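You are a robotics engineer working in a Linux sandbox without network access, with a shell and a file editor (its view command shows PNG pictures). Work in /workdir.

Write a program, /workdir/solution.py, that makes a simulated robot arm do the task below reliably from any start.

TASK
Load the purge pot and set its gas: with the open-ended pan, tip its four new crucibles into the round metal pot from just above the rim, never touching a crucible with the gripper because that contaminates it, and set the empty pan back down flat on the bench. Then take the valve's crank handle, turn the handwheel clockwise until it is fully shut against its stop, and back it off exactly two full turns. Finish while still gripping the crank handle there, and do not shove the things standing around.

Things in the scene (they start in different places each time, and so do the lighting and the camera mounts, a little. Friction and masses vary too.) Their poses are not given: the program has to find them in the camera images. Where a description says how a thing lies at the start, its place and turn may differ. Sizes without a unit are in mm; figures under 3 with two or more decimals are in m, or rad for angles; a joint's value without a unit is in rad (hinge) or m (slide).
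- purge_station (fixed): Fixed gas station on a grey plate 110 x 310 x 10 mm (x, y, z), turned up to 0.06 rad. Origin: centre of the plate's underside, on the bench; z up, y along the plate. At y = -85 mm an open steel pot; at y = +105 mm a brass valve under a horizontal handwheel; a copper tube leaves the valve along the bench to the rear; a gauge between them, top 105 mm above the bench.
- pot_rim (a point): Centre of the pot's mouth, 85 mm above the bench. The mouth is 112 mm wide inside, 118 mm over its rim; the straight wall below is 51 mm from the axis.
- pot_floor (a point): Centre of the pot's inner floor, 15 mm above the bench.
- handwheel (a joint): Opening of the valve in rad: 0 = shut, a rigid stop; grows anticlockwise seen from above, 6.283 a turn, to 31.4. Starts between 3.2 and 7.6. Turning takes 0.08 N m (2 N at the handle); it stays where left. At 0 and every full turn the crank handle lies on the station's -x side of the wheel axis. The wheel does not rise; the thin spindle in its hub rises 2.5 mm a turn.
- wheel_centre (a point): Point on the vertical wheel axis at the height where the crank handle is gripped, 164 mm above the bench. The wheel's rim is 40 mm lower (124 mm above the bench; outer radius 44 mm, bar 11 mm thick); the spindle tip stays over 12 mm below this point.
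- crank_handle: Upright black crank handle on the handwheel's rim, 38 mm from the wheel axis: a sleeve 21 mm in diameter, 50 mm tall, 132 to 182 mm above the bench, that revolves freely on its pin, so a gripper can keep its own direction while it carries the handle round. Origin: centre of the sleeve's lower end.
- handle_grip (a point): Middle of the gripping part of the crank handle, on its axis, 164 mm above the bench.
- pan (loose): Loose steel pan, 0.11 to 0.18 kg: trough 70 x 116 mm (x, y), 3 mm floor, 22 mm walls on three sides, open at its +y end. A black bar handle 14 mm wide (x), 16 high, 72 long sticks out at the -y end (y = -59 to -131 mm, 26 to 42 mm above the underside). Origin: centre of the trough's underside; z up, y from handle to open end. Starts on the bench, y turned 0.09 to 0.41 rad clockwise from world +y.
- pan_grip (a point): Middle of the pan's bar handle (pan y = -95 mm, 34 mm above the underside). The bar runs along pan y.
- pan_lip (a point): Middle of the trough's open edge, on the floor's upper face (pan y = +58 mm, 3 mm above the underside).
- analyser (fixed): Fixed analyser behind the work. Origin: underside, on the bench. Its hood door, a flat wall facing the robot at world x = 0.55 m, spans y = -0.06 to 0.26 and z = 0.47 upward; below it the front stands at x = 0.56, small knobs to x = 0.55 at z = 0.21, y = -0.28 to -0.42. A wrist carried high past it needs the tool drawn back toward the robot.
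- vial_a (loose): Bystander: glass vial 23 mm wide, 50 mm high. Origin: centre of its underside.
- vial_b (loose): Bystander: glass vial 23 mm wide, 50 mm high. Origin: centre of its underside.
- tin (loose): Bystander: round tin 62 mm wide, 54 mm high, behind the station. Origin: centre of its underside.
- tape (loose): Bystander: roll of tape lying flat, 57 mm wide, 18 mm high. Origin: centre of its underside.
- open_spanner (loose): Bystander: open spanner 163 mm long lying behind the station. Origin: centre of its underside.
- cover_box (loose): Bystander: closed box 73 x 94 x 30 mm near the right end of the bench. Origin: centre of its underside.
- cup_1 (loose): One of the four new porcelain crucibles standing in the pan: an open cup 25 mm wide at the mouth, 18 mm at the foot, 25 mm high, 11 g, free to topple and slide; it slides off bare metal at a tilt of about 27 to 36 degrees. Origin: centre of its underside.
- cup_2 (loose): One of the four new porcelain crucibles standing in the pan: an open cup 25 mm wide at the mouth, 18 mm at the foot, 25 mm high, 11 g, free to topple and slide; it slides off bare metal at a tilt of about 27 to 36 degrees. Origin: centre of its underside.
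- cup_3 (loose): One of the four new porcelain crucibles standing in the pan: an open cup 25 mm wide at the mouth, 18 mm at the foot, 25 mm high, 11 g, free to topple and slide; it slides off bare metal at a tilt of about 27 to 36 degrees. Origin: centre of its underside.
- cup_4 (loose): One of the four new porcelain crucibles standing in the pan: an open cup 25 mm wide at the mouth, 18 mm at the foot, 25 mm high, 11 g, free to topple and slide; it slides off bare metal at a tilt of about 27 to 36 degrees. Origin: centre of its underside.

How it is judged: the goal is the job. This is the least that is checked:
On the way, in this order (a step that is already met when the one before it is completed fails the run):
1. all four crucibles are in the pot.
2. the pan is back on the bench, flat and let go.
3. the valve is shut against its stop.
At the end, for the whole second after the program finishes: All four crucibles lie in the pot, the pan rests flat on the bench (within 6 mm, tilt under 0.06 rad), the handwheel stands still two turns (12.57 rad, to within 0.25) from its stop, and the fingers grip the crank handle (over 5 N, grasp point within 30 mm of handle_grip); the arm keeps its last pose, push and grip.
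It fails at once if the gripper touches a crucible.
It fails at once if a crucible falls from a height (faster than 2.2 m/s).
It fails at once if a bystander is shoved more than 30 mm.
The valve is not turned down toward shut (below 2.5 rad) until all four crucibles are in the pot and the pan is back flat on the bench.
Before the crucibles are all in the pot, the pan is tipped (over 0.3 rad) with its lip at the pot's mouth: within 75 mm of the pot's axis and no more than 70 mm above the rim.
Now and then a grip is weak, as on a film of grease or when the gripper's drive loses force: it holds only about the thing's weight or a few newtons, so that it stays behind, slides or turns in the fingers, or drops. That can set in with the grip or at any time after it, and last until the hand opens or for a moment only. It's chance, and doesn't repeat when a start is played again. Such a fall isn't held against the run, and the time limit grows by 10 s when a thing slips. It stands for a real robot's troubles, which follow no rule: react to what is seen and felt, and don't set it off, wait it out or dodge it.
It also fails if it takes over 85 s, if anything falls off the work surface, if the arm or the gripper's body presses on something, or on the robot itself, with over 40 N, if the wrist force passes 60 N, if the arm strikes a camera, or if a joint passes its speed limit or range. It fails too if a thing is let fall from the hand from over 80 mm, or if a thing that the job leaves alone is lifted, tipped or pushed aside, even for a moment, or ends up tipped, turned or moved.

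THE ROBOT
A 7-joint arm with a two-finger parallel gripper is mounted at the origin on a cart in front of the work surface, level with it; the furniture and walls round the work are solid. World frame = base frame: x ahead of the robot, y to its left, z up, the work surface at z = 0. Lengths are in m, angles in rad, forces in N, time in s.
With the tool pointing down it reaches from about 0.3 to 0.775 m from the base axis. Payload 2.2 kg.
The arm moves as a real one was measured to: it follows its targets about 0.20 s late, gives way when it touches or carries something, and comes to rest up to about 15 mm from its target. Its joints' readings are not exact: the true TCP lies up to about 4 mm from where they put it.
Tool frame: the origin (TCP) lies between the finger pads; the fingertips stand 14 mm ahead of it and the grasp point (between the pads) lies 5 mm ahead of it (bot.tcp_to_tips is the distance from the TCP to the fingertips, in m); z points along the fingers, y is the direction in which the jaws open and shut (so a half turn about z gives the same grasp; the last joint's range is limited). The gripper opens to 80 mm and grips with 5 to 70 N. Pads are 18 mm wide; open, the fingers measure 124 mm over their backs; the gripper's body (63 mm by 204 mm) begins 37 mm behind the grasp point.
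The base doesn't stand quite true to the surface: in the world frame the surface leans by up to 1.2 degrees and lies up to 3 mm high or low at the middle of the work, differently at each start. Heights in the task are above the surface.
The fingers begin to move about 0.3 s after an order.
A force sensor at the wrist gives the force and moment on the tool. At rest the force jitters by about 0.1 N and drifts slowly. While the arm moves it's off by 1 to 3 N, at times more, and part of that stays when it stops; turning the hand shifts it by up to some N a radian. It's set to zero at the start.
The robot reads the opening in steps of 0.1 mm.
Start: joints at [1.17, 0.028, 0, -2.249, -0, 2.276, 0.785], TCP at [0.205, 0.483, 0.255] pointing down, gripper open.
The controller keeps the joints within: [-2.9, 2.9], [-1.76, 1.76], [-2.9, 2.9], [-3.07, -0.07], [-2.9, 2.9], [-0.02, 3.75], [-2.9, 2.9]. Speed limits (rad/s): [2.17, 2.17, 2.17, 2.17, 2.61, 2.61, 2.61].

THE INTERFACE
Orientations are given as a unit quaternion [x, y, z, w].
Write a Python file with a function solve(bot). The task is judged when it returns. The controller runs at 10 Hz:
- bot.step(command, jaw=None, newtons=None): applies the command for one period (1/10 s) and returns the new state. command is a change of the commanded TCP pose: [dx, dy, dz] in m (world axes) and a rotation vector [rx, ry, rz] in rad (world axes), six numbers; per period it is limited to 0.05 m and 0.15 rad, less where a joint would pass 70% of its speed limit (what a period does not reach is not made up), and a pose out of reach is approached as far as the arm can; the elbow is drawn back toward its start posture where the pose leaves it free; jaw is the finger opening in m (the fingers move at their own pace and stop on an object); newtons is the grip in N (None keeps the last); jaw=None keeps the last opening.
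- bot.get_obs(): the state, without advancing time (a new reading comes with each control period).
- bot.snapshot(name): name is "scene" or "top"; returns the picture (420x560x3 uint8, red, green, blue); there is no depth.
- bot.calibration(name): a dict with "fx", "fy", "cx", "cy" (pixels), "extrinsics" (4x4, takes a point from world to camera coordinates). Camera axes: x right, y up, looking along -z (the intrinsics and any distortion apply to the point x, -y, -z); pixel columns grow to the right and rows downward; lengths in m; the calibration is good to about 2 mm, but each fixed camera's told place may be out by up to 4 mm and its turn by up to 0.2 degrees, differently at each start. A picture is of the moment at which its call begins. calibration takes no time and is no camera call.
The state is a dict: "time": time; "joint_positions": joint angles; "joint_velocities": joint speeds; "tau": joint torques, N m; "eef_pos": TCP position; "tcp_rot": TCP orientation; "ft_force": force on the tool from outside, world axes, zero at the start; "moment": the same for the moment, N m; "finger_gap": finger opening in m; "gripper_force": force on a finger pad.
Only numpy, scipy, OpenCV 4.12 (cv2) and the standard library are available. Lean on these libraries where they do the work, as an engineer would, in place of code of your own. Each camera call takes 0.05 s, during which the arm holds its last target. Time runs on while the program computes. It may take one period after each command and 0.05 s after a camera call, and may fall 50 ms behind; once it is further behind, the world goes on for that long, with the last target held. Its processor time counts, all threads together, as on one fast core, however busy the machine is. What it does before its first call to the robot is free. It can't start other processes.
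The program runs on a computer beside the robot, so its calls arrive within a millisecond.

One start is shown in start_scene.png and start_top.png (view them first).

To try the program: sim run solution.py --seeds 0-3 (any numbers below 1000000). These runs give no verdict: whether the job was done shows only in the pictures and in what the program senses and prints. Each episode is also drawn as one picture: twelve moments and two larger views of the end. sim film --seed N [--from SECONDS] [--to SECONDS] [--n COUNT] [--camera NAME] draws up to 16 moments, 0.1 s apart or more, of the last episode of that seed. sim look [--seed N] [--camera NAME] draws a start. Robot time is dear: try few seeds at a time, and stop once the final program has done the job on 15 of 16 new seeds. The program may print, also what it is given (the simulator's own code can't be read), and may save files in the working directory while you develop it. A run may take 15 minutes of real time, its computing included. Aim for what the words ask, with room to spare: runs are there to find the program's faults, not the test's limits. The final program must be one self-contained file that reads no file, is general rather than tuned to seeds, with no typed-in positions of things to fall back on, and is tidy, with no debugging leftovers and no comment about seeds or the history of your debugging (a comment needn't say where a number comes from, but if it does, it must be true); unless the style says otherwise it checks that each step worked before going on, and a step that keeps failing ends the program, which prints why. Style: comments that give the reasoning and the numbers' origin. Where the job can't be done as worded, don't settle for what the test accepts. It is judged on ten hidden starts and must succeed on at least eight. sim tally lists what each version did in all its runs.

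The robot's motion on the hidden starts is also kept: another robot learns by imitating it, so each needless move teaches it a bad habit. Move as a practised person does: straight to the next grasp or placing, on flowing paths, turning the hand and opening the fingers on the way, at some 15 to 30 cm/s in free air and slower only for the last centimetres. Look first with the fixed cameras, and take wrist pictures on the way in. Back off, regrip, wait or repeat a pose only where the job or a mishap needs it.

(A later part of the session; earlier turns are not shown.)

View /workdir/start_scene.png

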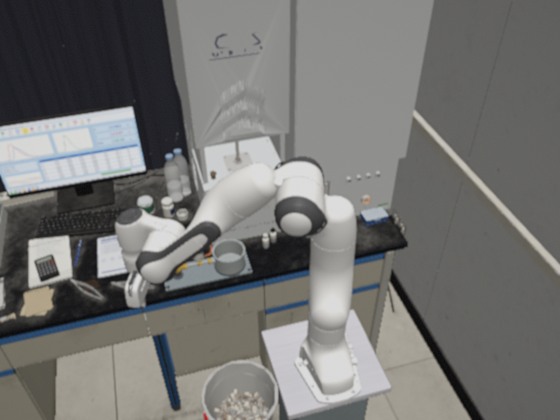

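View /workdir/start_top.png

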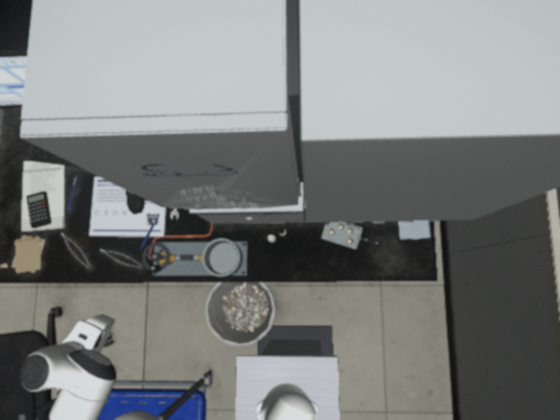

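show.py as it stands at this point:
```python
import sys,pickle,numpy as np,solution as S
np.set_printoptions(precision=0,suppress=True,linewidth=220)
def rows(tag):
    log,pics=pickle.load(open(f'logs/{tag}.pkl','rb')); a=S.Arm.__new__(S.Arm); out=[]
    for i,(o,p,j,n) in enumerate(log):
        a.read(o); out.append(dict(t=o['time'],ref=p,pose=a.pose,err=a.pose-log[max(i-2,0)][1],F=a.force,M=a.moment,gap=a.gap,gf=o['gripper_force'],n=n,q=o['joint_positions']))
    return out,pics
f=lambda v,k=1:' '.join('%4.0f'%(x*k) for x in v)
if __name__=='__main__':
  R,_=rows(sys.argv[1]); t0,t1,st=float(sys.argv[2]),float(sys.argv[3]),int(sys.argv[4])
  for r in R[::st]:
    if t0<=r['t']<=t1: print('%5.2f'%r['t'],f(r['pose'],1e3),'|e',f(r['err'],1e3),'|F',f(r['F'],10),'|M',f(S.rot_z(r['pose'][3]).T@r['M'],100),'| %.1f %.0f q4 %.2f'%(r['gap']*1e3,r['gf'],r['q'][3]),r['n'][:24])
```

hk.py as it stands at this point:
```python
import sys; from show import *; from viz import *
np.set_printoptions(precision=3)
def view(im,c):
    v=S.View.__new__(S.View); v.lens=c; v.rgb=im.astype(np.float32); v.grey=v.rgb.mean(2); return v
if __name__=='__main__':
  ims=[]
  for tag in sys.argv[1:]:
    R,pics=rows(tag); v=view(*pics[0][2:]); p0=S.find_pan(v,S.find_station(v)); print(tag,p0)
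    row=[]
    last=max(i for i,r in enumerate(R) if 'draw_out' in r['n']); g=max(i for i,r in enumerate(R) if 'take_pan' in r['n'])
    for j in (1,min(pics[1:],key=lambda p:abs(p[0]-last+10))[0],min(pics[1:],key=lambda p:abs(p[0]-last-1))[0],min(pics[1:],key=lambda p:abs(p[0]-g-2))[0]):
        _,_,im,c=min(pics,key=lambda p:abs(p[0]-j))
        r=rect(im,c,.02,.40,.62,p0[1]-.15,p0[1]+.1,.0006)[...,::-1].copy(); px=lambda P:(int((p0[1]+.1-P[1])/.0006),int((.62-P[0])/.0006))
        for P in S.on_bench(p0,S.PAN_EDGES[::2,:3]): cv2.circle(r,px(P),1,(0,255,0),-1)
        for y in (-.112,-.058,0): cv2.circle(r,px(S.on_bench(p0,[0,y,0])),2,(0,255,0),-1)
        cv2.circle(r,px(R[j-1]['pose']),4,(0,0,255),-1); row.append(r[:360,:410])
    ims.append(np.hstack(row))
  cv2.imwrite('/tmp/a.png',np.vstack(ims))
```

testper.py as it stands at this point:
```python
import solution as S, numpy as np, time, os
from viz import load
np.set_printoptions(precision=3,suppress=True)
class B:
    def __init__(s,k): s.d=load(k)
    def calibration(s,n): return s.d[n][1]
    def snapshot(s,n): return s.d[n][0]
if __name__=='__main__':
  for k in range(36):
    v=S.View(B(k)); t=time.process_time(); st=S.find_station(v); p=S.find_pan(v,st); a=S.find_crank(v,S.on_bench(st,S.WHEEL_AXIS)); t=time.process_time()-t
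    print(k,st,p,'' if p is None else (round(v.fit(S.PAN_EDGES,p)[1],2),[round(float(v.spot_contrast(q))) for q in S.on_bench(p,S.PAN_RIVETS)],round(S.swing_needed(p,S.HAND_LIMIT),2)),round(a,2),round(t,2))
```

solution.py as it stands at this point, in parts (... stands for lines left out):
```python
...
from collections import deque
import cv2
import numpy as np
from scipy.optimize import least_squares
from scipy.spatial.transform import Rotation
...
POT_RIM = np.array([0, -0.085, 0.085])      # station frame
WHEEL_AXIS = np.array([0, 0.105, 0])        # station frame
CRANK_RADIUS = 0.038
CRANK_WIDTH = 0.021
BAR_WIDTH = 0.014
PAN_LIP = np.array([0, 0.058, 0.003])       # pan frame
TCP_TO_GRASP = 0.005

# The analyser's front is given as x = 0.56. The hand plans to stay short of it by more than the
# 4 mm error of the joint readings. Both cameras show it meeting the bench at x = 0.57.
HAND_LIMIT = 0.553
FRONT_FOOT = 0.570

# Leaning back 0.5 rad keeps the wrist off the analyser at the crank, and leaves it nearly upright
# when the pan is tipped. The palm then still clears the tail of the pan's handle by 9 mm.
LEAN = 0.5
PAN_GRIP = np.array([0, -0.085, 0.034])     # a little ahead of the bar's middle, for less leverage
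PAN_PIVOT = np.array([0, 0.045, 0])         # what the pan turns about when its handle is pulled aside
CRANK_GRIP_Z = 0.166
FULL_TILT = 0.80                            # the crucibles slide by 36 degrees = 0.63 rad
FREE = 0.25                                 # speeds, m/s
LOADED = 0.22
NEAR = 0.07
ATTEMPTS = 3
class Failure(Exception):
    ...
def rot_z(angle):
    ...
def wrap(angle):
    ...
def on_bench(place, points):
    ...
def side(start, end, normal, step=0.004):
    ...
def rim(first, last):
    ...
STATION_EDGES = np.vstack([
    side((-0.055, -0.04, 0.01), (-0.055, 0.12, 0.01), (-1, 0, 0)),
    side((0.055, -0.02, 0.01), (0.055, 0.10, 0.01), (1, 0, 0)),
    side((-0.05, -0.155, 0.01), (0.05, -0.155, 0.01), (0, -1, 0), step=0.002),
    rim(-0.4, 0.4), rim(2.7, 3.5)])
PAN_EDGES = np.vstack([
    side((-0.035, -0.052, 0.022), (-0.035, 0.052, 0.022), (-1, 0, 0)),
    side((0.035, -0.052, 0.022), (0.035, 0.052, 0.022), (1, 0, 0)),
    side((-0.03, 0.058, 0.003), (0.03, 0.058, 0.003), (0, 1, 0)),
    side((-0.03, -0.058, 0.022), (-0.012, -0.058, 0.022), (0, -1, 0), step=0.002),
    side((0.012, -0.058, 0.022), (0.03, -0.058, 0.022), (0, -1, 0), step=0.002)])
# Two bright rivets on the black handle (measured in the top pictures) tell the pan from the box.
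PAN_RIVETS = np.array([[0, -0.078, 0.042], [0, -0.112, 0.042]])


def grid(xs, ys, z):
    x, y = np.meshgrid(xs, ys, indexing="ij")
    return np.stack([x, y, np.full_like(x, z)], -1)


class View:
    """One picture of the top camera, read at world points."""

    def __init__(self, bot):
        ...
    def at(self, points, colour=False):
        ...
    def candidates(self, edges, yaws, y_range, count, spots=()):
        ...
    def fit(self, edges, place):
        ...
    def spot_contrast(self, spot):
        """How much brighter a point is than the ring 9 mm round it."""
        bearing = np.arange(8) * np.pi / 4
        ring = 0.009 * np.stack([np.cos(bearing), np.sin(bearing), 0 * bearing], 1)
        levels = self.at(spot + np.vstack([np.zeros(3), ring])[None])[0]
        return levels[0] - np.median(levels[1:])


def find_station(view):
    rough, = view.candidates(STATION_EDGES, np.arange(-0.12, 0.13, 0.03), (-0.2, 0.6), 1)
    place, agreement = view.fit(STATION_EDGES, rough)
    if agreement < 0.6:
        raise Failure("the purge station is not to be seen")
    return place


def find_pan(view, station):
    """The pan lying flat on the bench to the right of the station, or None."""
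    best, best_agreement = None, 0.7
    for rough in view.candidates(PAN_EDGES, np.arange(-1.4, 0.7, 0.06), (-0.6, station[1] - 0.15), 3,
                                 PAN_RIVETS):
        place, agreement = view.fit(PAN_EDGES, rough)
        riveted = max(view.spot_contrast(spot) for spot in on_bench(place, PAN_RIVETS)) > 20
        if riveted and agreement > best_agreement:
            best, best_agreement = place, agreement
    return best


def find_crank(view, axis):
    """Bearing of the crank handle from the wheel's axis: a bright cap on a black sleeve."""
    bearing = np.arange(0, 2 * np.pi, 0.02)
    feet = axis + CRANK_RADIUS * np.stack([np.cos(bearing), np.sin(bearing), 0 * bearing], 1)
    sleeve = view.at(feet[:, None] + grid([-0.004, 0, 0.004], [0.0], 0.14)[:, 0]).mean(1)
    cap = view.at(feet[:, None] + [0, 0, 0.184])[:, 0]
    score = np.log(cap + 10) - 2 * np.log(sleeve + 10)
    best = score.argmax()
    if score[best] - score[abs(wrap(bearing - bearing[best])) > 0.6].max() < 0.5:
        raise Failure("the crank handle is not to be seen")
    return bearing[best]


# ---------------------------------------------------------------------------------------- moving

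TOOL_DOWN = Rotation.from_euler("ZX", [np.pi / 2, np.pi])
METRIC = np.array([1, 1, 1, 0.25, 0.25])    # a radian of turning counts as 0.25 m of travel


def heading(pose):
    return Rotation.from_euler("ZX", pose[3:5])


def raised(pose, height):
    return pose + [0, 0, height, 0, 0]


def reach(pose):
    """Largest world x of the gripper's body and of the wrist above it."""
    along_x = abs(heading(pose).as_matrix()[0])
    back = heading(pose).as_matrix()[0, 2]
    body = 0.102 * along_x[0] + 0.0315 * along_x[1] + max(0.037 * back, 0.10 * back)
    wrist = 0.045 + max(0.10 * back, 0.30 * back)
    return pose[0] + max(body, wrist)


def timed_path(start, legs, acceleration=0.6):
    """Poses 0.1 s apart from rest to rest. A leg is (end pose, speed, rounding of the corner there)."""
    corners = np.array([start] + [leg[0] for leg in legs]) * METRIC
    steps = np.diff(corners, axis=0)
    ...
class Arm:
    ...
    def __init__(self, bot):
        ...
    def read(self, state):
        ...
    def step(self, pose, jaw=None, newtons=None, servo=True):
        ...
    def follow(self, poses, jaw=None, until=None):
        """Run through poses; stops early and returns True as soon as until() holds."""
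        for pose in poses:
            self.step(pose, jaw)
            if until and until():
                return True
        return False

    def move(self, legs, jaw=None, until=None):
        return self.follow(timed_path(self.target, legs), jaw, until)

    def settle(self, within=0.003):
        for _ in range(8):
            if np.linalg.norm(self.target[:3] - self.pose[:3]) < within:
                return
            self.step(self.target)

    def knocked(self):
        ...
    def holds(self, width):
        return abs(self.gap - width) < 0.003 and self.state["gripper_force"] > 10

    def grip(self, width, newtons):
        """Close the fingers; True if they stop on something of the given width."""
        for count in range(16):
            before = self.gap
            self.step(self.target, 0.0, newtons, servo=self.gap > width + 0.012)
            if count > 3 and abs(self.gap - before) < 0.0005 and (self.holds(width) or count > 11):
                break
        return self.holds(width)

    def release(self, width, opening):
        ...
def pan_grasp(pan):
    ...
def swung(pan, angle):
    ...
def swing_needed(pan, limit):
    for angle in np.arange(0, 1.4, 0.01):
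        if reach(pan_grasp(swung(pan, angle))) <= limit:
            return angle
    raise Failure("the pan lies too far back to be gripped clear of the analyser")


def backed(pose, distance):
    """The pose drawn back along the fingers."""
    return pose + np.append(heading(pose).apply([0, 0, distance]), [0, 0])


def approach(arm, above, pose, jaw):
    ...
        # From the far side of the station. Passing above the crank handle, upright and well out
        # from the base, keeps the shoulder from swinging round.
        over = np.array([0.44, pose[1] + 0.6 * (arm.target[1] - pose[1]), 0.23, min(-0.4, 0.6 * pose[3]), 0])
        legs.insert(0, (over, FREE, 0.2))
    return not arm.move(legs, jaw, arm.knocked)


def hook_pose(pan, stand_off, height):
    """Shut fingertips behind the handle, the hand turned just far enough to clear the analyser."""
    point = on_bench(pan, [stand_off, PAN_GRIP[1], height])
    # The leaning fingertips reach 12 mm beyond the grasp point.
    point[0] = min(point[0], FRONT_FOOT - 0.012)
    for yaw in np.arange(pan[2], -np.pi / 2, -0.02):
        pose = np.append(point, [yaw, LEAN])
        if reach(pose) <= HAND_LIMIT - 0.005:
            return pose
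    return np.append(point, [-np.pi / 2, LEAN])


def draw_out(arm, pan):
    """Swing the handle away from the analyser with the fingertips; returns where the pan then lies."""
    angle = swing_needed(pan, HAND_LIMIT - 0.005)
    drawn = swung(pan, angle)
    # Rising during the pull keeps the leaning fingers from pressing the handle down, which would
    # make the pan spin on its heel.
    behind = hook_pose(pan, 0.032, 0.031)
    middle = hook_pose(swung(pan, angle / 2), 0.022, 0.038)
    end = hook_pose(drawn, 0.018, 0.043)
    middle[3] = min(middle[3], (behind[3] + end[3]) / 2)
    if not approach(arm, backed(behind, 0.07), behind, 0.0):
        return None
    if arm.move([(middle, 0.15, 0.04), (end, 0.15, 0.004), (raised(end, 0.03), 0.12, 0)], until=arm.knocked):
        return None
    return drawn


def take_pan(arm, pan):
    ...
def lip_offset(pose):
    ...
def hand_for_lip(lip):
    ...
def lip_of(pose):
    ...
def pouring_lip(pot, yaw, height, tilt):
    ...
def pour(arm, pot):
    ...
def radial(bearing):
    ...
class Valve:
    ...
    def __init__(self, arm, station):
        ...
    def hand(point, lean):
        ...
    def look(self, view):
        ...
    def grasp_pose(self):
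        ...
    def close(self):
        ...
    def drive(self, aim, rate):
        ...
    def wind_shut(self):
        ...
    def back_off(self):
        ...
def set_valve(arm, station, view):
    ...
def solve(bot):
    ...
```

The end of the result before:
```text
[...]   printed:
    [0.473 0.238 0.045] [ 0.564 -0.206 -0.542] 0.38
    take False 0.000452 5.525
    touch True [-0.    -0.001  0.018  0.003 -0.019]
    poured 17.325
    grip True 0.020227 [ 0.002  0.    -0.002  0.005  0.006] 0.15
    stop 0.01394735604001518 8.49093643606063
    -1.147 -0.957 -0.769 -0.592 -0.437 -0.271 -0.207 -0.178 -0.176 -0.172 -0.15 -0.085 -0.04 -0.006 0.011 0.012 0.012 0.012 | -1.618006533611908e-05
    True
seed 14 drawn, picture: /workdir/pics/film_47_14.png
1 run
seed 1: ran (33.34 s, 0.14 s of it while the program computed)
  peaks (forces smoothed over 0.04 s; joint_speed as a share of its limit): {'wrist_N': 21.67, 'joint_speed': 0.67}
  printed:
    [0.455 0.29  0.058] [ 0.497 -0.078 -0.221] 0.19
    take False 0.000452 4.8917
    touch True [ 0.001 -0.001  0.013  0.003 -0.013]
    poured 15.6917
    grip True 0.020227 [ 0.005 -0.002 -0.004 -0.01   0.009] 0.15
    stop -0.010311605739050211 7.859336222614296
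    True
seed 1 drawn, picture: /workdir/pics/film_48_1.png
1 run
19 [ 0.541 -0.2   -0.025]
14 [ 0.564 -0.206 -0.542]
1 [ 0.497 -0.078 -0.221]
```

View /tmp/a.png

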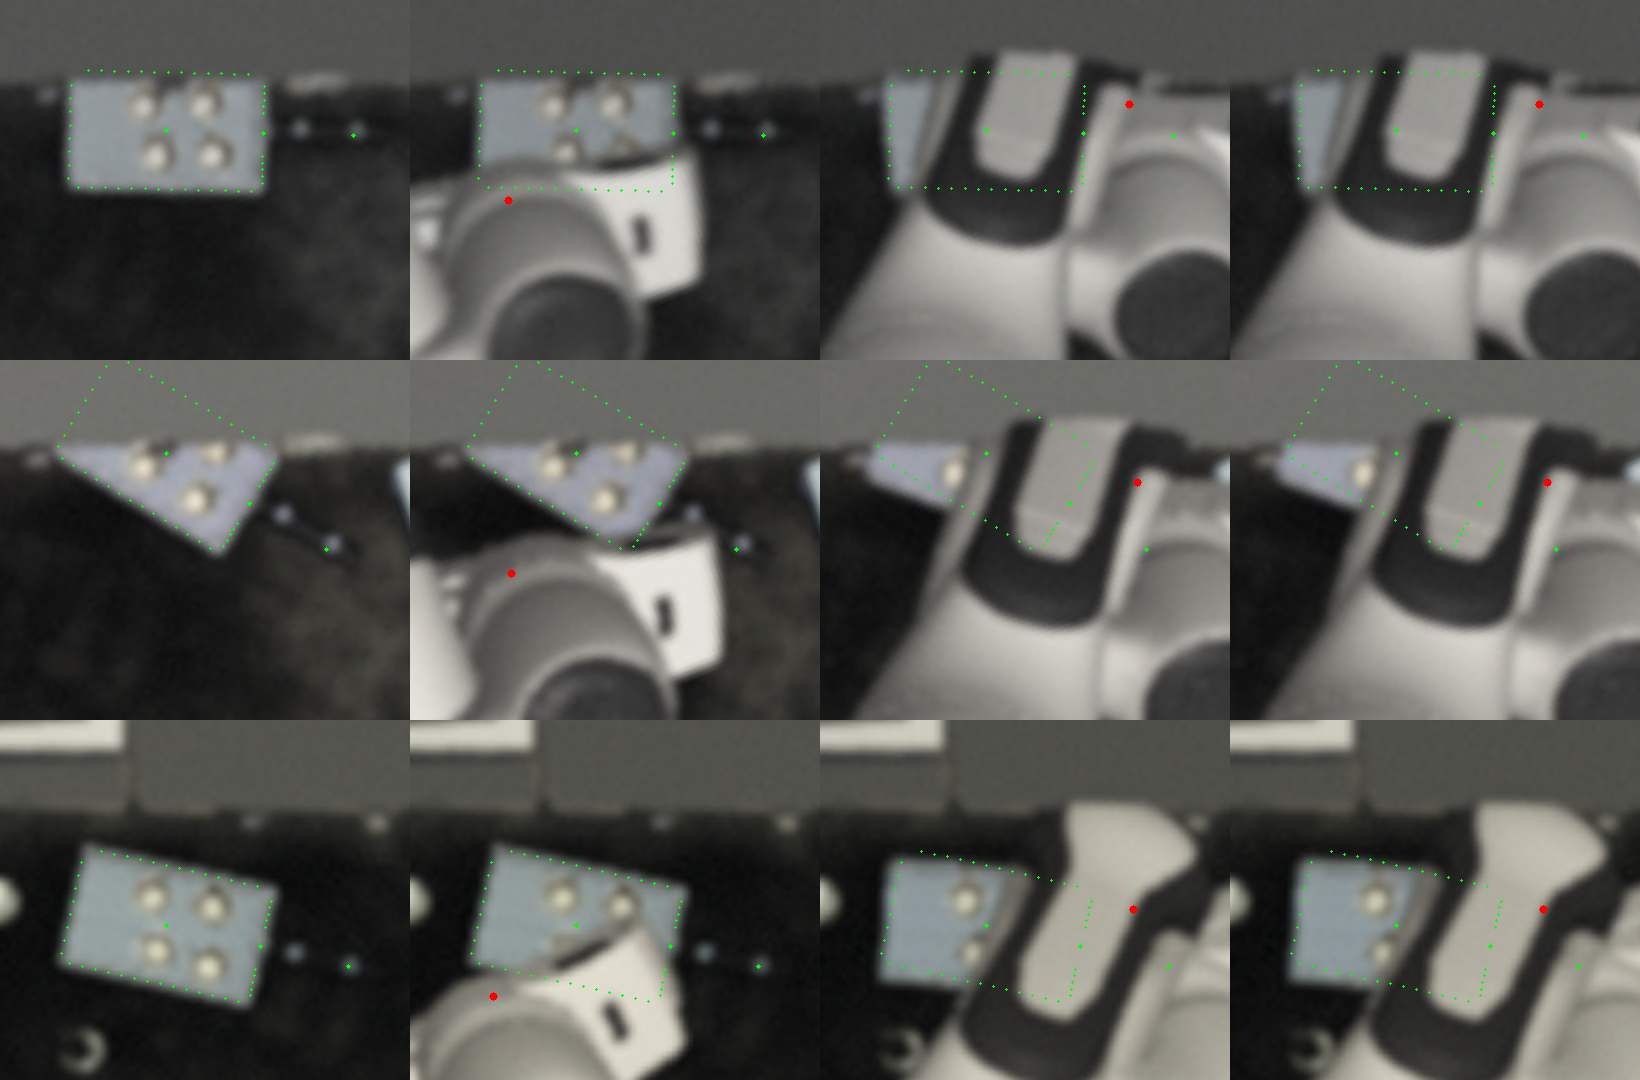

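```bash
cd /workdir; python3 show.py 1 3.6 5 1; echo; python3 show.py 14 4.2 5.6 1; echo;  python3 show.py 19 4.4 5.6 1
```

```text
 3.69  464 -103  123 -1175  399 |e   -6   -1    4    9   -7 |F  -13   -4   -9 |M   -0    0    0 | 0.5 0 q4 -2.55 move<approach<draw_out
 3.79  468 -117  116 -1199  421 |e   -5    6    5   12  -11 |F    5    7    2 |M    3    5    2 | 0.5 0 q4 -2.51 move<approach<draw_out
 3.89  471 -134  108 -1224  445 |e   -3   10    4   14  -13 |F  -13   -1   -2 |M    1    3    2 | 0.5 0 q4 -2.48 move<approach<draw_out
 3.99  474 -150   99 -1246  467 |e   -3    8    3   12  -11 |F  -21   -1   -4 |M   -1   -1   -2 | 0.5 0 q4 -2.44 move<approach<draw_out
 4.14  481 -168   84 -1266  488 |e   -1   -1   -2    4   -2 |F   -2   -2    2 |M   -4   -6   -4 | 0.5 0 q4 -2.39 move<approach<draw_out
 4.24  485 -173   75 -1273  492 |e   -2   -2    0    5   -5 |F   -7   -9   -6 |M   -2   -4   -4 | 0.5 0 q4 -2.36 move<approach<draw_out
 4.34  490 -172   66 -1274  492 |e   -1    0    1    6   -7 |F   -6   -7    1 |M   -2   -3   -1 | 0.5 0 q4 -2.33 move<approach<draw_out
 4.44  495 -167   59 -1273  494 |e    0    5    1    7   -6 |F   -6   -3    3 |M    1    3    1 | 0.5 0 q4 -2.31 move<approach<draw_out
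 4.54  501 -164   53 -1274  498 |e    2    7    1    7   -2 |F  -25  -12   99 |M   42    2   -3 | 0.5 5 q4 -2.29 move<approach<draw_out
 4.64  506 -165   53 -1275  510 |e    5    4    7    6   10 |F  -13   -9   73 |M   40    6   -0 | 0.5 3 q4 -2.28 move<approach<draw_out
 4.79  511 -170   49 -1278  519 |e    6   -1    9    3   19 |F  -10  -20   59 |M   44  -25  -16 | 0.5 3 q4 -2.25 move<approach<draw_out
 4.89  513 -171   46 -1280  522 |e    5   -3   13    1   22 |F  -44   -3  150 |M   82   43   16 | 0.5 6 q4 -2.24 move<draw_out<take_pan
 4.99  513 -171   46 -1276  522 |e    4   -3   15    4   22 |F  -49  -13  176 |M  103   30    8 | 0.5 8 q4 -2.24 pour

 4.22  498 -225  114 -1466  412 |e   -3   -6   -1    1   -5 |F   -8    9   -6 |M   -2   -3   -3 | 0.5 0 q4 -2.34 move<approach<draw_out
 4.33  502 -241  108 -1489  430 |e   -3   -1   -1    7  -11 |F    2    1  -11 |M   -1   -2   -2 | 0.5 0 q4 -2.30 move<approach<draw_out
 4.42  506 -255  102 -1512  449 |e   -2    7   -0   13  -14 |F    3   17  -18 |M   -1    1   -1 | 0.5 0 q4 -2.26 move<approach<draw_out
 4.53  512 -268   96 -1531  469 |e   -1    9    1   15  -12 |F   -3    1    8 |M    1   -0   -1 | 0.5 0 q4 -2.22 move<approach<draw_out
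 4.62  517 -279   88 -1547  484 |e   -1    8    3   14   -8 |F   -9   -4    4 |M    2   -2   -2 | 0.5 0 q4 -2.18 move<approach<draw_out
 4.78  525 -291   72 -1561  494 |e    1    2   -2    6   -4 |F   -5    3    4 |M    0   -3   -4 | 0.5 0 q4 -2.12 move<approach<draw_out
 4.88  529 -294   63 -1566  496 |e    0    1   -2    4   -4 |F   -7    4  -10 |M   -0   -1   -3 | 0.5 0 q4 -2.09 move<approach<draw_out
 4.97  533 -294   55 -1568  496 |e    1    1   -3    3   -4 |F   -7   -4   -9 |M   -0    1   -2 | 0.5 0 q4 -2.07 move<approach<draw_out
 5.08  538 -295   52 -1568  499 |e    2    0    0    3   -1 |F  -11  -10   41 |M   19   -7   -7 | 0.5 3 q4 -2.05 move<approach<draw_out
 5.17  543 -296   52 -1567  506 |e    3   -0    6    4    6 |F  -15   -9   57 |M   27  -11   -7 | 0.5 3 q4 -2.03 move<approach<draw_out
 5.28  546 -296   49 -1566  510 |e    4   -1   10    5   10 |F  -12  -17   52 |M   36  -23  -17 | 0.5 3 q4 -2.02 move<approach<draw_out
 5.42  550 -297   45 -1568  513 |e    4   -2   11    3   13 |F  -37    0  112 |M   49   22    8 | 0.5 5 q4 -2.00 move<draw_out<take_pan
 5.53  551 -297   45 -1565  516 |e    3   -2   14    5   16 |F  -37    0  134 |M   65   21    4 | 0.5 7 q4 -2.00 move<draw_out<take_pan

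 4.46  516 -246  102 -1513  453 |e   -2    7   -0   13  -12 |F    4   12    9 |M   -1    1    0 | 0.5 0 q4 -2.25 move<approach<draw_out
 4.56  522 -258   96 -1532  473 |e   -1   10    1   15   -8 |F   -5    5    6 |M    4    0   -1 | 0.5 0 q4 -2.21 move<approach<draw_out
 4.66  528 -270   88 -1547  488 |e   -1    9    3   14   -4 |F   -1    0   -2 |M    3   -1   -2 | 0.5 0 q4 -2.16 move<approach<draw_out
 4.81  536 -281   72 -1561  496 |e    1    2   -1    7   -2 |F   -0   -2   -8 |M   -0   -3   -3 | 0.5 0 q4 -2.10 move<approach<draw_out
 4.91  540 -285   63 -1566  495 |e    0    0   -2    4   -4 |F   -5   -6   -4 |M   -1   -2   -2 | 0.5 0 q4 -2.08 move<approach<draw_out
 5.01  544 -285   55 -1567  494 |e    1    1   -3    4   -6 |F   -1   -3  -14 |M   -1   -0   -1 | 0.5 0 q4 -2.05 move<approach<draw_out
 5.11  548 -284   50 -1567  494 |e    1    2   -2    4   -6 |F  -17   -9   54 |M   31  -20  -12 | 0.5 3 q4 -2.03 move<approach<draw_out
 5.21  553 -284   49 -1566  501 |e    3    1    3    5    1 |F  -17   -2   46 |M   25   -3   -2 | 0.5 3 q4 -2.02 move<approach<draw_out
 5.31  557 -285   48 -1565  507 |e    4    0    8    5    7 |F  -18   -3   78 |M   42   -3   -3 | 0.5 4 q4 -2.00 move<approach<draw_out
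 5.46  561 -289   46 -1568  514 |e    4   -3   12    3   14 |F   -3  -21   74 |M   68  -28  -20 | 0.5 4 q4 -1.98 move<draw_out<take_pan
 5.56  562 -290   44 -1567  517 |e    4   -5   13    4   17 |F  -32    3  134 |M   79   23    7 | 0.5 6 q4 -1.98 move<draw_out<take_pan
```

```bash
cd /workdir; cat > bias.py <<'E'
from hk import *
np.set_printoptions(precision=1,suppress=True)
for tag in sys.argv[1:]:
    R,pics=rows(tag); v=view(*pics[0][2:]); st=S.find_station(v)
    i=[i for i,r in enumerate(R) if 'release' in r['n']][0]; h=R[i]['pose']
    p=S.find_pan(view(*pics[-1][2:]),st)
    d=S.rot_z(p[2]).T@(S.pan_grasp(p)[:3]-h[:3])
    c=np.array([r['pose'][:2] for r in R if 'drive' in r['n'] or 'set_valve<main' in r['n']]); 
    from scipy.optimize import least_squares
    cc=least_squares(lambda x:np.linalg.norm(c-x,axis=1)-.038,c.mean(0)).x
    print(tag,'yaw %.2f'%p[2],'cam-robot at pan (lateral, along)',d[:2]*1e3,'z',h[2]*1e3,'| wheel cam-robot',(S.on_bench(st,S.WHEEL_AXIS)[:2]-cc)*1e3)
E
python3 bias.py 0 25
```

```text
0 yaw -0.19 cam-robot at pan (lateral, along) [ 1.8 -2.3] z 29.068940313481075 | wheel cam-robot [-0.1 -1.7]
25 yaw -0.88 cam-robot at pan (lateral, along) [-1.9  1.5] z 40.51360648085981 | wheel cam-robot [ 3.  -5.7]
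```

```bash
cd /workdir; cp logs/25.pkl logs/old25.pkl; python3 - <<'E'
s=open('solution.py').read()
s=s.replace("from scipy.optimize import least_squares\n","")
s=s.replace("return levels[0] - np.median(levels[1:])","return levels[0] - np.sort(levels[1:])[1]")
s=s.replace('''is than the ring 9 mm round it."""''','''is than the darker parts of a ring 9 mm round it."""''')
a=s.index("def find_pan"); b=s.index("def find_crank")
s=s[:a]+'''def find_pan(view, station):
    """The pan lying on the bench to the right of the station."""
    # First with its open end towards the pot; only a dropped pan can lie any other way.
    for yaws in (np.arange(-1.3, 0.6, 0.06), np.arange(0.6, 5.0, 0.06)):
        best, best_agreement = None, 0.7
        for rough in view.candidates(PAN_EDGES, yaws, (-0.6, station[1] - 0.1), 3, PAN_RIVETS):
            place, agreement = view.fit(PAN_EDGES, rough)
            riveted = max(view.spot_contrast(spot) for spot in on_bench(place, PAN_RIVETS)) > 20
            if riveted and agreement > best_agreement:
                best, best_agreement = place, agreement
        if best is not None:
            return np.append(best[:2], wrap(best[2]))
    raise Failure("the pan is not to be seen lying flat on the bench")


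def warmth(view, points):
    """Red over blue, as a logarithm: the cream porcelain stands out from steel in any light."""
    rgb = view.at(points, colour=True) + 10
    return cv2.GaussianBlur(np.log(rgb[..., 0] / rgb[..., 2]), (0, 0), 1.5)


def crucibles_in_pan(view, pan):
    """Cream area on the pan's floor, in crucibles."""
    floor = on_bench(pan, grid(np.arange(-0.028, 0.029, CELL), np.arange(-0.05, 0.051, CELL), 0.015))
    tint = warmth(view, floor)[floor[..., 0] < FRONT_FOOT - 0.012]
    return np.sum(tint > np.percentile(tint, 25) + CREAM) * CELL ** 2 / CRUCIBLE_AREA


def crucibles_in_pot(view, empty, station):
    """Cream area that has appeared in the pot's mouth since the picture of it empty, in crucibles."""
    across = np.arange(-0.052, 0.053, CELL)
    disc = grid(across, across, 0.0)
    mouth = on_bench(station, POT_RIM) + disc
    change = (warmth(view, mouth) - warmth(empty, mouth))[np.linalg.norm(disc, axis=2) < 0.052]
    return np.sum(change > np.percentile(change, 25) + CREAM) * CELL ** 2 / CRUCIBLE_AREA


def crucible_on_bench(view, before, station, pan):
    """Whether a new bright thing of a crucible's size lies between the pot and the bench's end."""
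    strip = grid(np.arange(0.39, 0.56, CELL), np.arange(-0.46, station[1] - 0.15, CELL), 0.012)
    in_pan = (strip - on_bench(pan, [0, -0.037, 0])) @ rot_z(pan[2])
    new = (view.at(strip) - before.at(strip) > 50) & np.any(abs(in_pan[..., :2]) > [0.045, 0.105], axis=2)
    areas = cv2.connectedComponentsWithStats(new.astype(np.uint8))[2][1:, cv2.CC_STAT_AREA] * CELL ** 2
    return np.any((areas > 0.5 * CRUCIBLE_AREA) & (areas < 4 * CRUCIBLE_AREA))


'''+s[b:]
s=s.replace('''

def grid(xs''','''CELL = 0.002                                # spacing of the samples when areas are measured
CRUCIBLE_AREA = 0.0005                      # from above, standing or lying: about 25 x 20 mm
CREAM = 0.08                                # least extra warmth that counts as porcelain


def grid(xs''',1)
a=s.index("    def settle(self"); b=s.index("    def holds")
s=s[:a]+'''    def halt(self):
        """Make the present pose the target, so that the arm stops pushing on."""
        self.target = self.pose.copy()
        self.recent.extend([self.target] * 3)

    def knocked(self):
        """Well beyond the 3 N that the force reading strays by in motion."""
        return np.linalg.norm(self.force) > 9

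    def load(self):
        """Moment about the jaw axis, positive for a weight held out ahead of the wrist."""
        return -self.turn.inv().apply(self.moment)[0]

    def spans(self, width):
        return abs(self.gap - width) < 0.0035

'''+s[b:]
s=s.replace("return abs(self.gap - width) < 0.003 and self.state","return self.spans(width) and self.state")
s=s.replace('''            if until and until():
                return True''','''            if until and until():
                self.halt()
                return True''')
a=s.index("def backed"); b=s.index("def hook_pose")
s=s[:a]+'''def approach(arm, legs, jaw):
    """Sweep over the bench and come in along the given legs; False if the hand meets something."""
    first = legs[0][0]
    if arm.target[1] - first[1] > 0.45:
        # From the far side of the station. Passing above the crank handle, upright and well out
        # from the base, keeps the shoulder from swinging round.
        over = np.array([0.44, 0.4 * first[1] + 0.6 * arm.target[1], 0.23, min(-0.4, 0.6 * first[3]), 0])
        legs = [(over, FREE, 0.2)] + legs
    return not arm.move(legs, jaw, arm.knocked)


'''+s[b:]
a=s.index("    behind = hook_pose(pan, 0.032"); 
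s=s[:a]+'''    behind = hook_pose(pan, 0.034, 0.032)
    middle = hook_pose(swung(pan, angle / 2), 0.024, 0.038)
    end = hook_pose(drawn, 0.022, 0.042)
    middle[3] = min(middle[3], (behind[3] + end[3]) / 2)
    # Gauges stand out of the analyser's front from about 60 mm up: come in beneath them.
    above = raised(behind, 0.06)
    above[0] = min(above[0], 0.535)
    if not approach(arm, [(above, FREE, 0.03), (raised(behind, 0.028), 0.12, 0.008), (behind, NEAR, 0)], 0.0):
        return None
    pull = [(middle, 0.15, 0.04), (end, 0.15, 0.004), (raised(end, 0.03), 0.12, 0)]
    return None if arm.move(pull, until=arm.knocked) else drawn


def take_pan(arm, pan):
    """Grip the handle; True if the fingers are on it."""
    if not -1.5 < pan[2] < 0.8:
        raise Failure("the pan lies turned too far round to be gripped")
    grasp = pan_grasp(swung(pan, swing_needed(pan, HAND_LIMIT)))
    # The far finger draws the handle in as it closes. Of the 33 mm between the bar and a fully
    # open finger, 12 are kept for errors; a handle further back has to be drawn out first.
    offset = np.linalg.norm(grasp[:2] - pan_grasp(pan)[:2])
    above = raised(grasp, 0.06)
    if offset > 0.021:
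        pan = draw_out(arm, pan)
        if pan is None:
            return False
        grasp, offset = pan_grasp(pan), 0.0
        above = raised(grasp, 0.038)
    opening = min(0.046 + 2 * offset, 0.08)
    return approach(arm, [(above, FREE, 0.035), (grasp, NEAR, 0)], opening) and arm.grip(BAR_WIDTH, 70)


def lip_offset(pose):
    """From the grasp point to the pan's lip, for a pan that was level when it was gripped."""
    return np.append(heading(pose - [0, 0, 0, 0, LEAN]).apply(PAN_LIP - PAN_GRIP), [0, 0])


def move_lip(arm, legs, until=None):
    """Like Arm.move, but the positions in the legs are those of the pan's lip."""
    path = timed_path(arm.target + lip_offset(arm.target), legs)
    return arm.follow((lip - lip_offset(lip) for lip in path), until=until)


def clear_of_analyser(hand):
    """The hand's pose drawn towards the robot until the pan in it is 15 mm from the analyser."""
    outline = on_bench([hand[0], hand[1], hand[3]], PAN_EDGES[:, :3] - PAN_GRIP)
    return hand - [max(0, outline[:, 0].max() - 0.545), 0, 0, 0, 0]


def lifting_legs(arm):
    """Up above the 50 mm vials, lip a little high so that the crucibles stay back."""
    free = clear_of_analyser(arm.pose)
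    lip = free + lip_offset(free)
    legs = [(lip + [0, 0, 0.10, 0, 0.12], 0.15, 0.035)]
    if arm.pose[0] - free[0] > 0.005:
        legs.insert(0, (raised(lip, 0.02), 0.12, 0.015))
    return legs


def pouring_lip(pot, height, tilt):
    """The lip 25 mm short of the pot's axis: its corners are inside the mouth, with room ahead.

    The pan comes in as nearly along the bench as leaves the tipped hand clear of the analyser.
    """
    def lip(yaw, height, tilt):
        return np.append(pot + rot_z(yaw) @ [0, -0.025, height], [yaw, LEAN - tilt])

    for yaw in np.arange(-0.3, -1.2, -0.05):
        tipped = lip(yaw, 0.01, FULL_TILT)
        if reach(tipped - lip_offset(tipped)) < HAND_LIMIT - 0.008:
            break
    return lip(yaw, height, tilt)


def pour(arm, pot):
    """Lift the pan, carry it over and empty it; False if it slips before it is over the pot."""
    bench, empty_hand = arm.pose[2], arm.load_before_grip

    def slipping():
        # Held level, the lightest pan loads the wrist with 0.28 N m; with its lip still on the
        # bench, with under 0.1. Tipping brings the load under the wrist, so it then tells nothing.
        carried = arm.pose[2] > bench + 0.006 and arm.pose[4] > LEAN - 0.02
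        return not arm.holds(BAR_WIDTH) or (carried and arm.load() - empty_hand < 0.11)

    def over_pot():
        return np.linalg.norm((arm.pose + lip_offset(arm.pose))[:2] - pot[:2]) < 0.05

    # Quickly to just short of the tilt at which the crucibles slide, then slowly through it.
    legs = lifting_legs(arm) + [(pouring_lip(pot, 0.042, -0.03), LOADED, 0.03),
                                (pouring_lip(pot, 0.015, 0.42), 0.18, 0.01),
                                (pouring_lip(pot, 0.010, FULL_TILT), 0.08, 0)]
    if move_lip(arm, legs, lambda: not arm.spans(BAR_WIDTH) if over_pot() else slipping()):
        return False
    arm.follow([arm.target] * 5)                        # the last crucible's slide and fall
    return True


def set_down(arm, spot, legs=()):
    """Stand the pan at the spot, after any given legs, and let go; False if it falls first."""
    lip = spot + lip_offset(spot)
    legs = list(legs)
    if legs or np.linalg.norm(arm.target[:2] - spot[:2]) > 0.09:
        legs += [(raised(lip, 0.10), FREE, 0.035), (raised(lip, 0.025), 0.18, 0.005)]

    def down():
        # A lip that has drooped touches first; going on down then levels the pan in the fingers.
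        standing = arm.pose[2] < spot[2] + 0.004 and arm.load() < 0.05
        return standing or arm.knocked() or not arm.spans(BAR_WIDTH)

    move_lip(arm, legs + [(raised(lip, -0.015), 0.04, 0)], down)
    if not arm.spans(BAR_WIDTH) or arm.pose[2] > spot[2] + 0.025:
        return False
    arm.release(BAR_WIDTH, 0.04)
    return True


def empty_pan(arm, pot, spot):
    """From a grip on the loaded pan to the empty pan standing at the spot; False after a mishap."""
    for _ in range(ATTEMPTS):
        if pour(arm, pot):
            return set_down(arm, spot, [(pouring_lip(pot, 0.035, 0.25), FREE, 0.05)])
        print("The pan slips in the fingers.")
        if not (arm.spans(BAR_WIDTH) and set_down(arm, spot)):
            return False
        arm.move([(spot, NEAR, 0)])
        if not arm.grip(BAR_WIDTH, 70):
            return False
    return False


def on_plate(pan, station):
    outline = (on_bench(pan, PAN_EDGES[:, :3]) - on_bench(station, [0, 0, 0])) @ rot_z(station[2])
    return np.any(np.all(abs(outline[:, :2]) < [0.055, 0.155], axis=1))


def load_pot(arm, valve, station, start_view):
    """Ends with the load checked and the open fingers round the crank handle."""
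    pot = on_bench(station, POT_RIM)
    pan, loaded, spot = find_pan(start_view, station), True, None
    for _ in range(ATTEMPTS):
        done = take_pan(arm, pan)
        if done:
            spot = clear_of_analyser(arm.pose) if spot is None else spot
            done = empty_pan(arm, pot, spot) if loaded else set_down(arm, spot, lifting_legs(arm))
        if not done:
            print("The pan is not in hand; looking for it again.")
            if arm.spans(BAR_WIDTH) and arm.pose[2] > 0.07:
                raise Failure("the pan has caught on something")
        # At the crank the arm hides neither pan nor pot from the top camera.
        valve.cross_over(onto_handle=done)
        view = View(arm.bot)
        pan = find_pan(view, station)
        print("DBG", pan, crucibles_in_pan(view, pan), crucibles_in_pot(view, start_view, station), arm.state["time"])
        if crucible_on_bench(view, start_view, station, pan):
            raise Failure("a crucible has fallen on the bench, and the gripper must not touch it")
        loaded = crucibles_in_pan(view, pan) > 0.3
        if not loaded and not on_plate(pan, station):
            # Heaped crucibles hide one another, so four may show as little more than two.
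            if crucibles_in_pot(view, start_view, station) < 1.5:
                raise Failure("the pan is empty, but the crucibles are not in the pot")
            if not done:
                valve.come_down()
            return
        if done:
            arm.move([(raised(arm.target, 0.07), 0.15, 0)])
    raise Failure("the pan could not be emptied and put back")


# ------------------------------------------------------------------------------------- the valve

def radial(bearing):
    return np.array([np.cos(bearing), np.sin(bearing), 0])


class Valve:
    """Carries the crank handle round. Bearings are about the wheel's axis and count whole turns."""

    OPENING = 0.055

    def __init__(self, arm, station, view):
        self.arm = arm
        self.axis = on_bench(station, WHEEL_AXIS)
        self.shut = station[2] + np.pi      # where the stop should be, until it has been felt
        self.stop_felt = False
        self.bearing = self.shut + 5.4      # the middle of the 3.2 to 7.6 rad it starts in
        self.look(view)
        # The handle fixes the hand's place, so no margin for tracking is needed at the analyser.
        self.lean = next(lean for lean in np.arange(0.15, 1.0, 0.05)
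                         if reach(self.hand(self.axis + [CRANK_RADIUS, 0, 0], lean)) < FRONT)
        # About 10 cm/s at the handle; less with a leaning wrist, which is stiffer.
        self.top_rate = 0.26 - 0.2 * (self.lean - 0.15)
        self.centre = None                  # of the circle that the gripping hand describes
        self.no_load = np.zeros(3)
        self.give = np.zeros(3)
        self.rate = 0.0                     # measured turn per period

    @staticmethod
    def hand(point, lean):
        """The jaws open along y, so that the hand's narrow side faces the analyser."""
        return np.array([point[0], point[1], CRANK_GRIP_Z, -np.pi / 2, lean])

    def look(self, view):
        self.bearing += wrap(find_crank(view, self.axis) - self.bearing)

    def descent(self):
        grasp = self.hand(self.axis + CRANK_RADIUS * radial(self.bearing), self.lean)
        return [(grasp + [-0.012, 0, 0.06, 0, 0], 0.2, 0.035), (grasp, NEAR, 0)]

    def cross_over(self, onto_handle):
        """From the pan's side of the bench to just short of the crank, or right onto its handle."""
        arm = self.arm
        clear = arm.target + [-0.008, 0, 0, 0, -0.1]
        clear[2] = max(0.135, arm.target[2] + 0.02)
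        # Nearly upright and well out from the base until the end, for the shoulder's sake.
        near = self.descent()[0][0] + [0, -0.08, 0.005, 0.1, -0.7 * self.lean]
        near[0] = min(self.axis[0], 0.48)
        legs = [(clear, 0.2, 0.06), (near, FREE, 0.06)] + (self.descent() if onto_handle else [])
        if arm.move(legs, self.OPENING, lambda: arm.pose[2] > 0.1 and arm.knocked()):
            raise Failure("the hand met something on its way to the crank")

    def come_down(self):
        if self.arm.move(self.descent(), self.OPENING, self.arm.knocked):
            raise Failure("the hand met something on its way onto the crank handle")

    def close(self):
        arm = self.arm
        self.no_load = arm.force
        if not arm.grip(CRANK_WIDTH, 50):
            return False
        if self.centre is None:
            self.centre = arm.pose[:3] - CRANK_RADIUS * radial(self.bearing)
        self.give, self.rate = np.zeros(3), 0.0
        return True

    def let_go(self):
        """Open the fingers; if the handle has left them, draw back, find it and come round it again."""
        arm = self.arm
        between_fingers = arm.spans(CRANK_WIDTH)
        arm.halt()
        arm.release(CRANK_WIDTH, 0.035 if between_fingers else self.OPENING)
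        if not between_fingers:
            aside = raised(self.hand(self.axis - [0.12, 0, 0], 0.15), 0.06)
            arm.move([(raised(arm.target, 0.06), 0.15, 0.025), (aside, FREE, 0)])
            arm.follow([aside] * 2)
            self.look(View(arm.bot))
            self.come_down()

    def drive(self, aim, rate):
        """One period of heading for a bearing at a rate per period; returns the tangential force."""
        arm = self.arm
        # The target lies on the circle where the hand will be when it takes effect. Any further
        # lead goes along the tangent, as a chord would only strain against the wheel's spindle.
        soon = self.bearing + 2.5 * rate
        lead = np.clip(CRANK_RADIUS * (aim - soon), -0.03, 0.03)
        point = self.centre + CRANK_RADIUS * radial(soon) + lead * radial(soon + np.pi / 2) + self.give
        arm.step(np.append(point, [-np.pi / 2, self.lean]), servo=False)
        offset = arm.pose[:3] - self.centre
        self.rate = wrap(np.arctan2(offset[1], offset[0]) - self.bearing)
        self.bearing += self.rate
        force, tangent = arm.force - self.no_load, radial(self.bearing + np.pi / 2)
        if np.linalg.norm(force) > 35:
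            raise Failure("the crank resists with more than 35 N")
        # Yield to every force that does not turn the wheel (the arm is some 2000 N/m stiff).
        self.give = 0.9 * self.give + 0.0002 * (force - (force @ tangent) * tangent)
        return force @ tangent

    def wind_shut(self):
        """Turn clockwise until the stop is felt; False if the grip is lost first."""
        aim, rate, stalled = self.bearing, 0.0, 0
        for _ in range(120):
            left = max(0, self.bearing - 2.5 * rate - self.shut)
            rate = min(rate + 0.06, self.top_rate, 0.07 + 0.2 * left)
            aim = max(aim - rate, self.bearing - 1.3)
            resistance = self.drive(aim, np.clip(self.rate, -rate, 0))
            if not self.arm.holds(CRANK_WIDTH):
                return False
            # Turning takes 2 N; three times that without progress, where the stop belongs, is the stop.
            blocked = resistance > 6 and self.rate > -0.015 and abs(self.bearing - self.shut) < 0.5
            stalled = stalled + 1 if blocked else 0
            if stalled == 3:
                print("DBG stop", self.bearing - self.shut, resistance)
                self.shut, self.stop_felt = self.bearing, True
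                return True
        raise Failure("the valve's stop was not reached")

    def back_off(self):
        """Turn to two full turns from the stop and come to rest there; False if the grip is lost."""
        # The hand ends where it felt the stop, so errors in the circle's centre cancel.
        goal = self.shut + 4 * np.pi
        aim, rate, still = self.bearing, 0.0, 0
        for _ in range(150):
            left = goal - self.bearing - 2 * self.rate
            if abs(left) > 0.05:
                rate = np.clip(0.25 * left + 0.03 * np.sign(left), -0.1, min(rate + 0.06, self.top_rate))
                aim = min(aim + rate, self.bearing + 1.3)
            else:
                rate = 0.0
                aim += 0.12 * (self.bearing - aim)      # ease the push, so that the wheel cannot creep
            self.drive(aim, np.clip(self.rate, 0, max(rate, 0)))
            if not self.arm.holds(CRANK_WIDTH):
                return False
            still = still + 1 if abs(left) <= 0.05 and abs(self.rate) < 0.006 else 0
            if still == 3:
                print("DBG end", self.bearing - goal)
                return True
        raise Failure("the handwheel does not come to rest two turns from its stop")

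    def set(self):
        for _ in range(ATTEMPTS + 1):
            if self.close() and (self.stop_felt or self.wind_shut()) and self.back_off():
                return
            print("The crank handle is not firmly held; taking it again.")
            self.let_go()
        raise Failure("the crank handle could not be held")


def solve(bot):
    try:
        view = View(bot)
        station = find_station(view)
        arm = Arm(bot)
        valve = Valve(arm, station, view)
        load_pot(arm, valve, station, view)
        valve.set()
    except Failure as reason:
        print("Stopped:", reason)
    else:
        print("The pot is loaded and the valve stands two turns open.")
'''
s=s.replace('''        """Close the fingers; True if they stop on something of the given width."""
''','''        """Close the fingers; True if they stop on something of the given width."""
''').replace("bench, empty_hand = arm.pose[2], arm.load_before_grip","bench = arm.pose[2]").replace("arm.load() - empty_hand < 0.11","arm.load() < 0.13")
s=s.replace("HAND_LIMIT = 0.553","FRONT = 0.560\nHAND_LIMIT = FRONT - 0.007")
open('solution.py','w').write(s)
E
cat > cream.py <<'E'
from hk import *; from testper import B
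np.set_printoptions(precision=2)
o=[];e=[]
for k in range(36):
    v=S.View(B(k)); st=S.find_station(v); p=S.find_pan(v,st); o.append(S.crucibles_in_pan(v,p))
print(np.array(o))
for tag in sys.argv[1:]:
    R,pics=rows(tag); v=view(*pics[0][2:]); w=view(*pics[-1][2:]); st=S.find_station(v); p=S.find_pan(w,st)
    print(tag,p,'pan %.2f pot %.2f'%(S.crucibles_in_pan(w,p),S.crucibles_in_pot(w,v,st)),S.crucible_on_bench(w,v,st,p))
E
python3 cream.py 0 old25 19 14 1
```

```text
[2.36 3.56 2.69 2.57 3.58 3.45 2.51 2.67 4.22 3.38 4.28 3.05 2.58 2.68 1.32 2.63 2.82 4.07 3.84 1.88 2.82 3.23 3.91 3.21 2.17 2.93 2.77 2.58 0.83 1.94 2.1  2.45 1.92 1.62 3.63 3.95]
0 [ 0.47 -0.26 -0.19] pan 0.00 pot 4.30 False
old25 [ 0.48 -0.24 -0.88] pan 0.00 pot 3.62 False
19 [ 0.45 -0.21 -0.79] pan 3.19 pot 0.00 False
14 [ 0.48 -0.22 -0.97] pan 4.02 pot 0.00 False
1 [ 0.44 -0.09 -1.05] pan 4.26 pot 0.00 False
```

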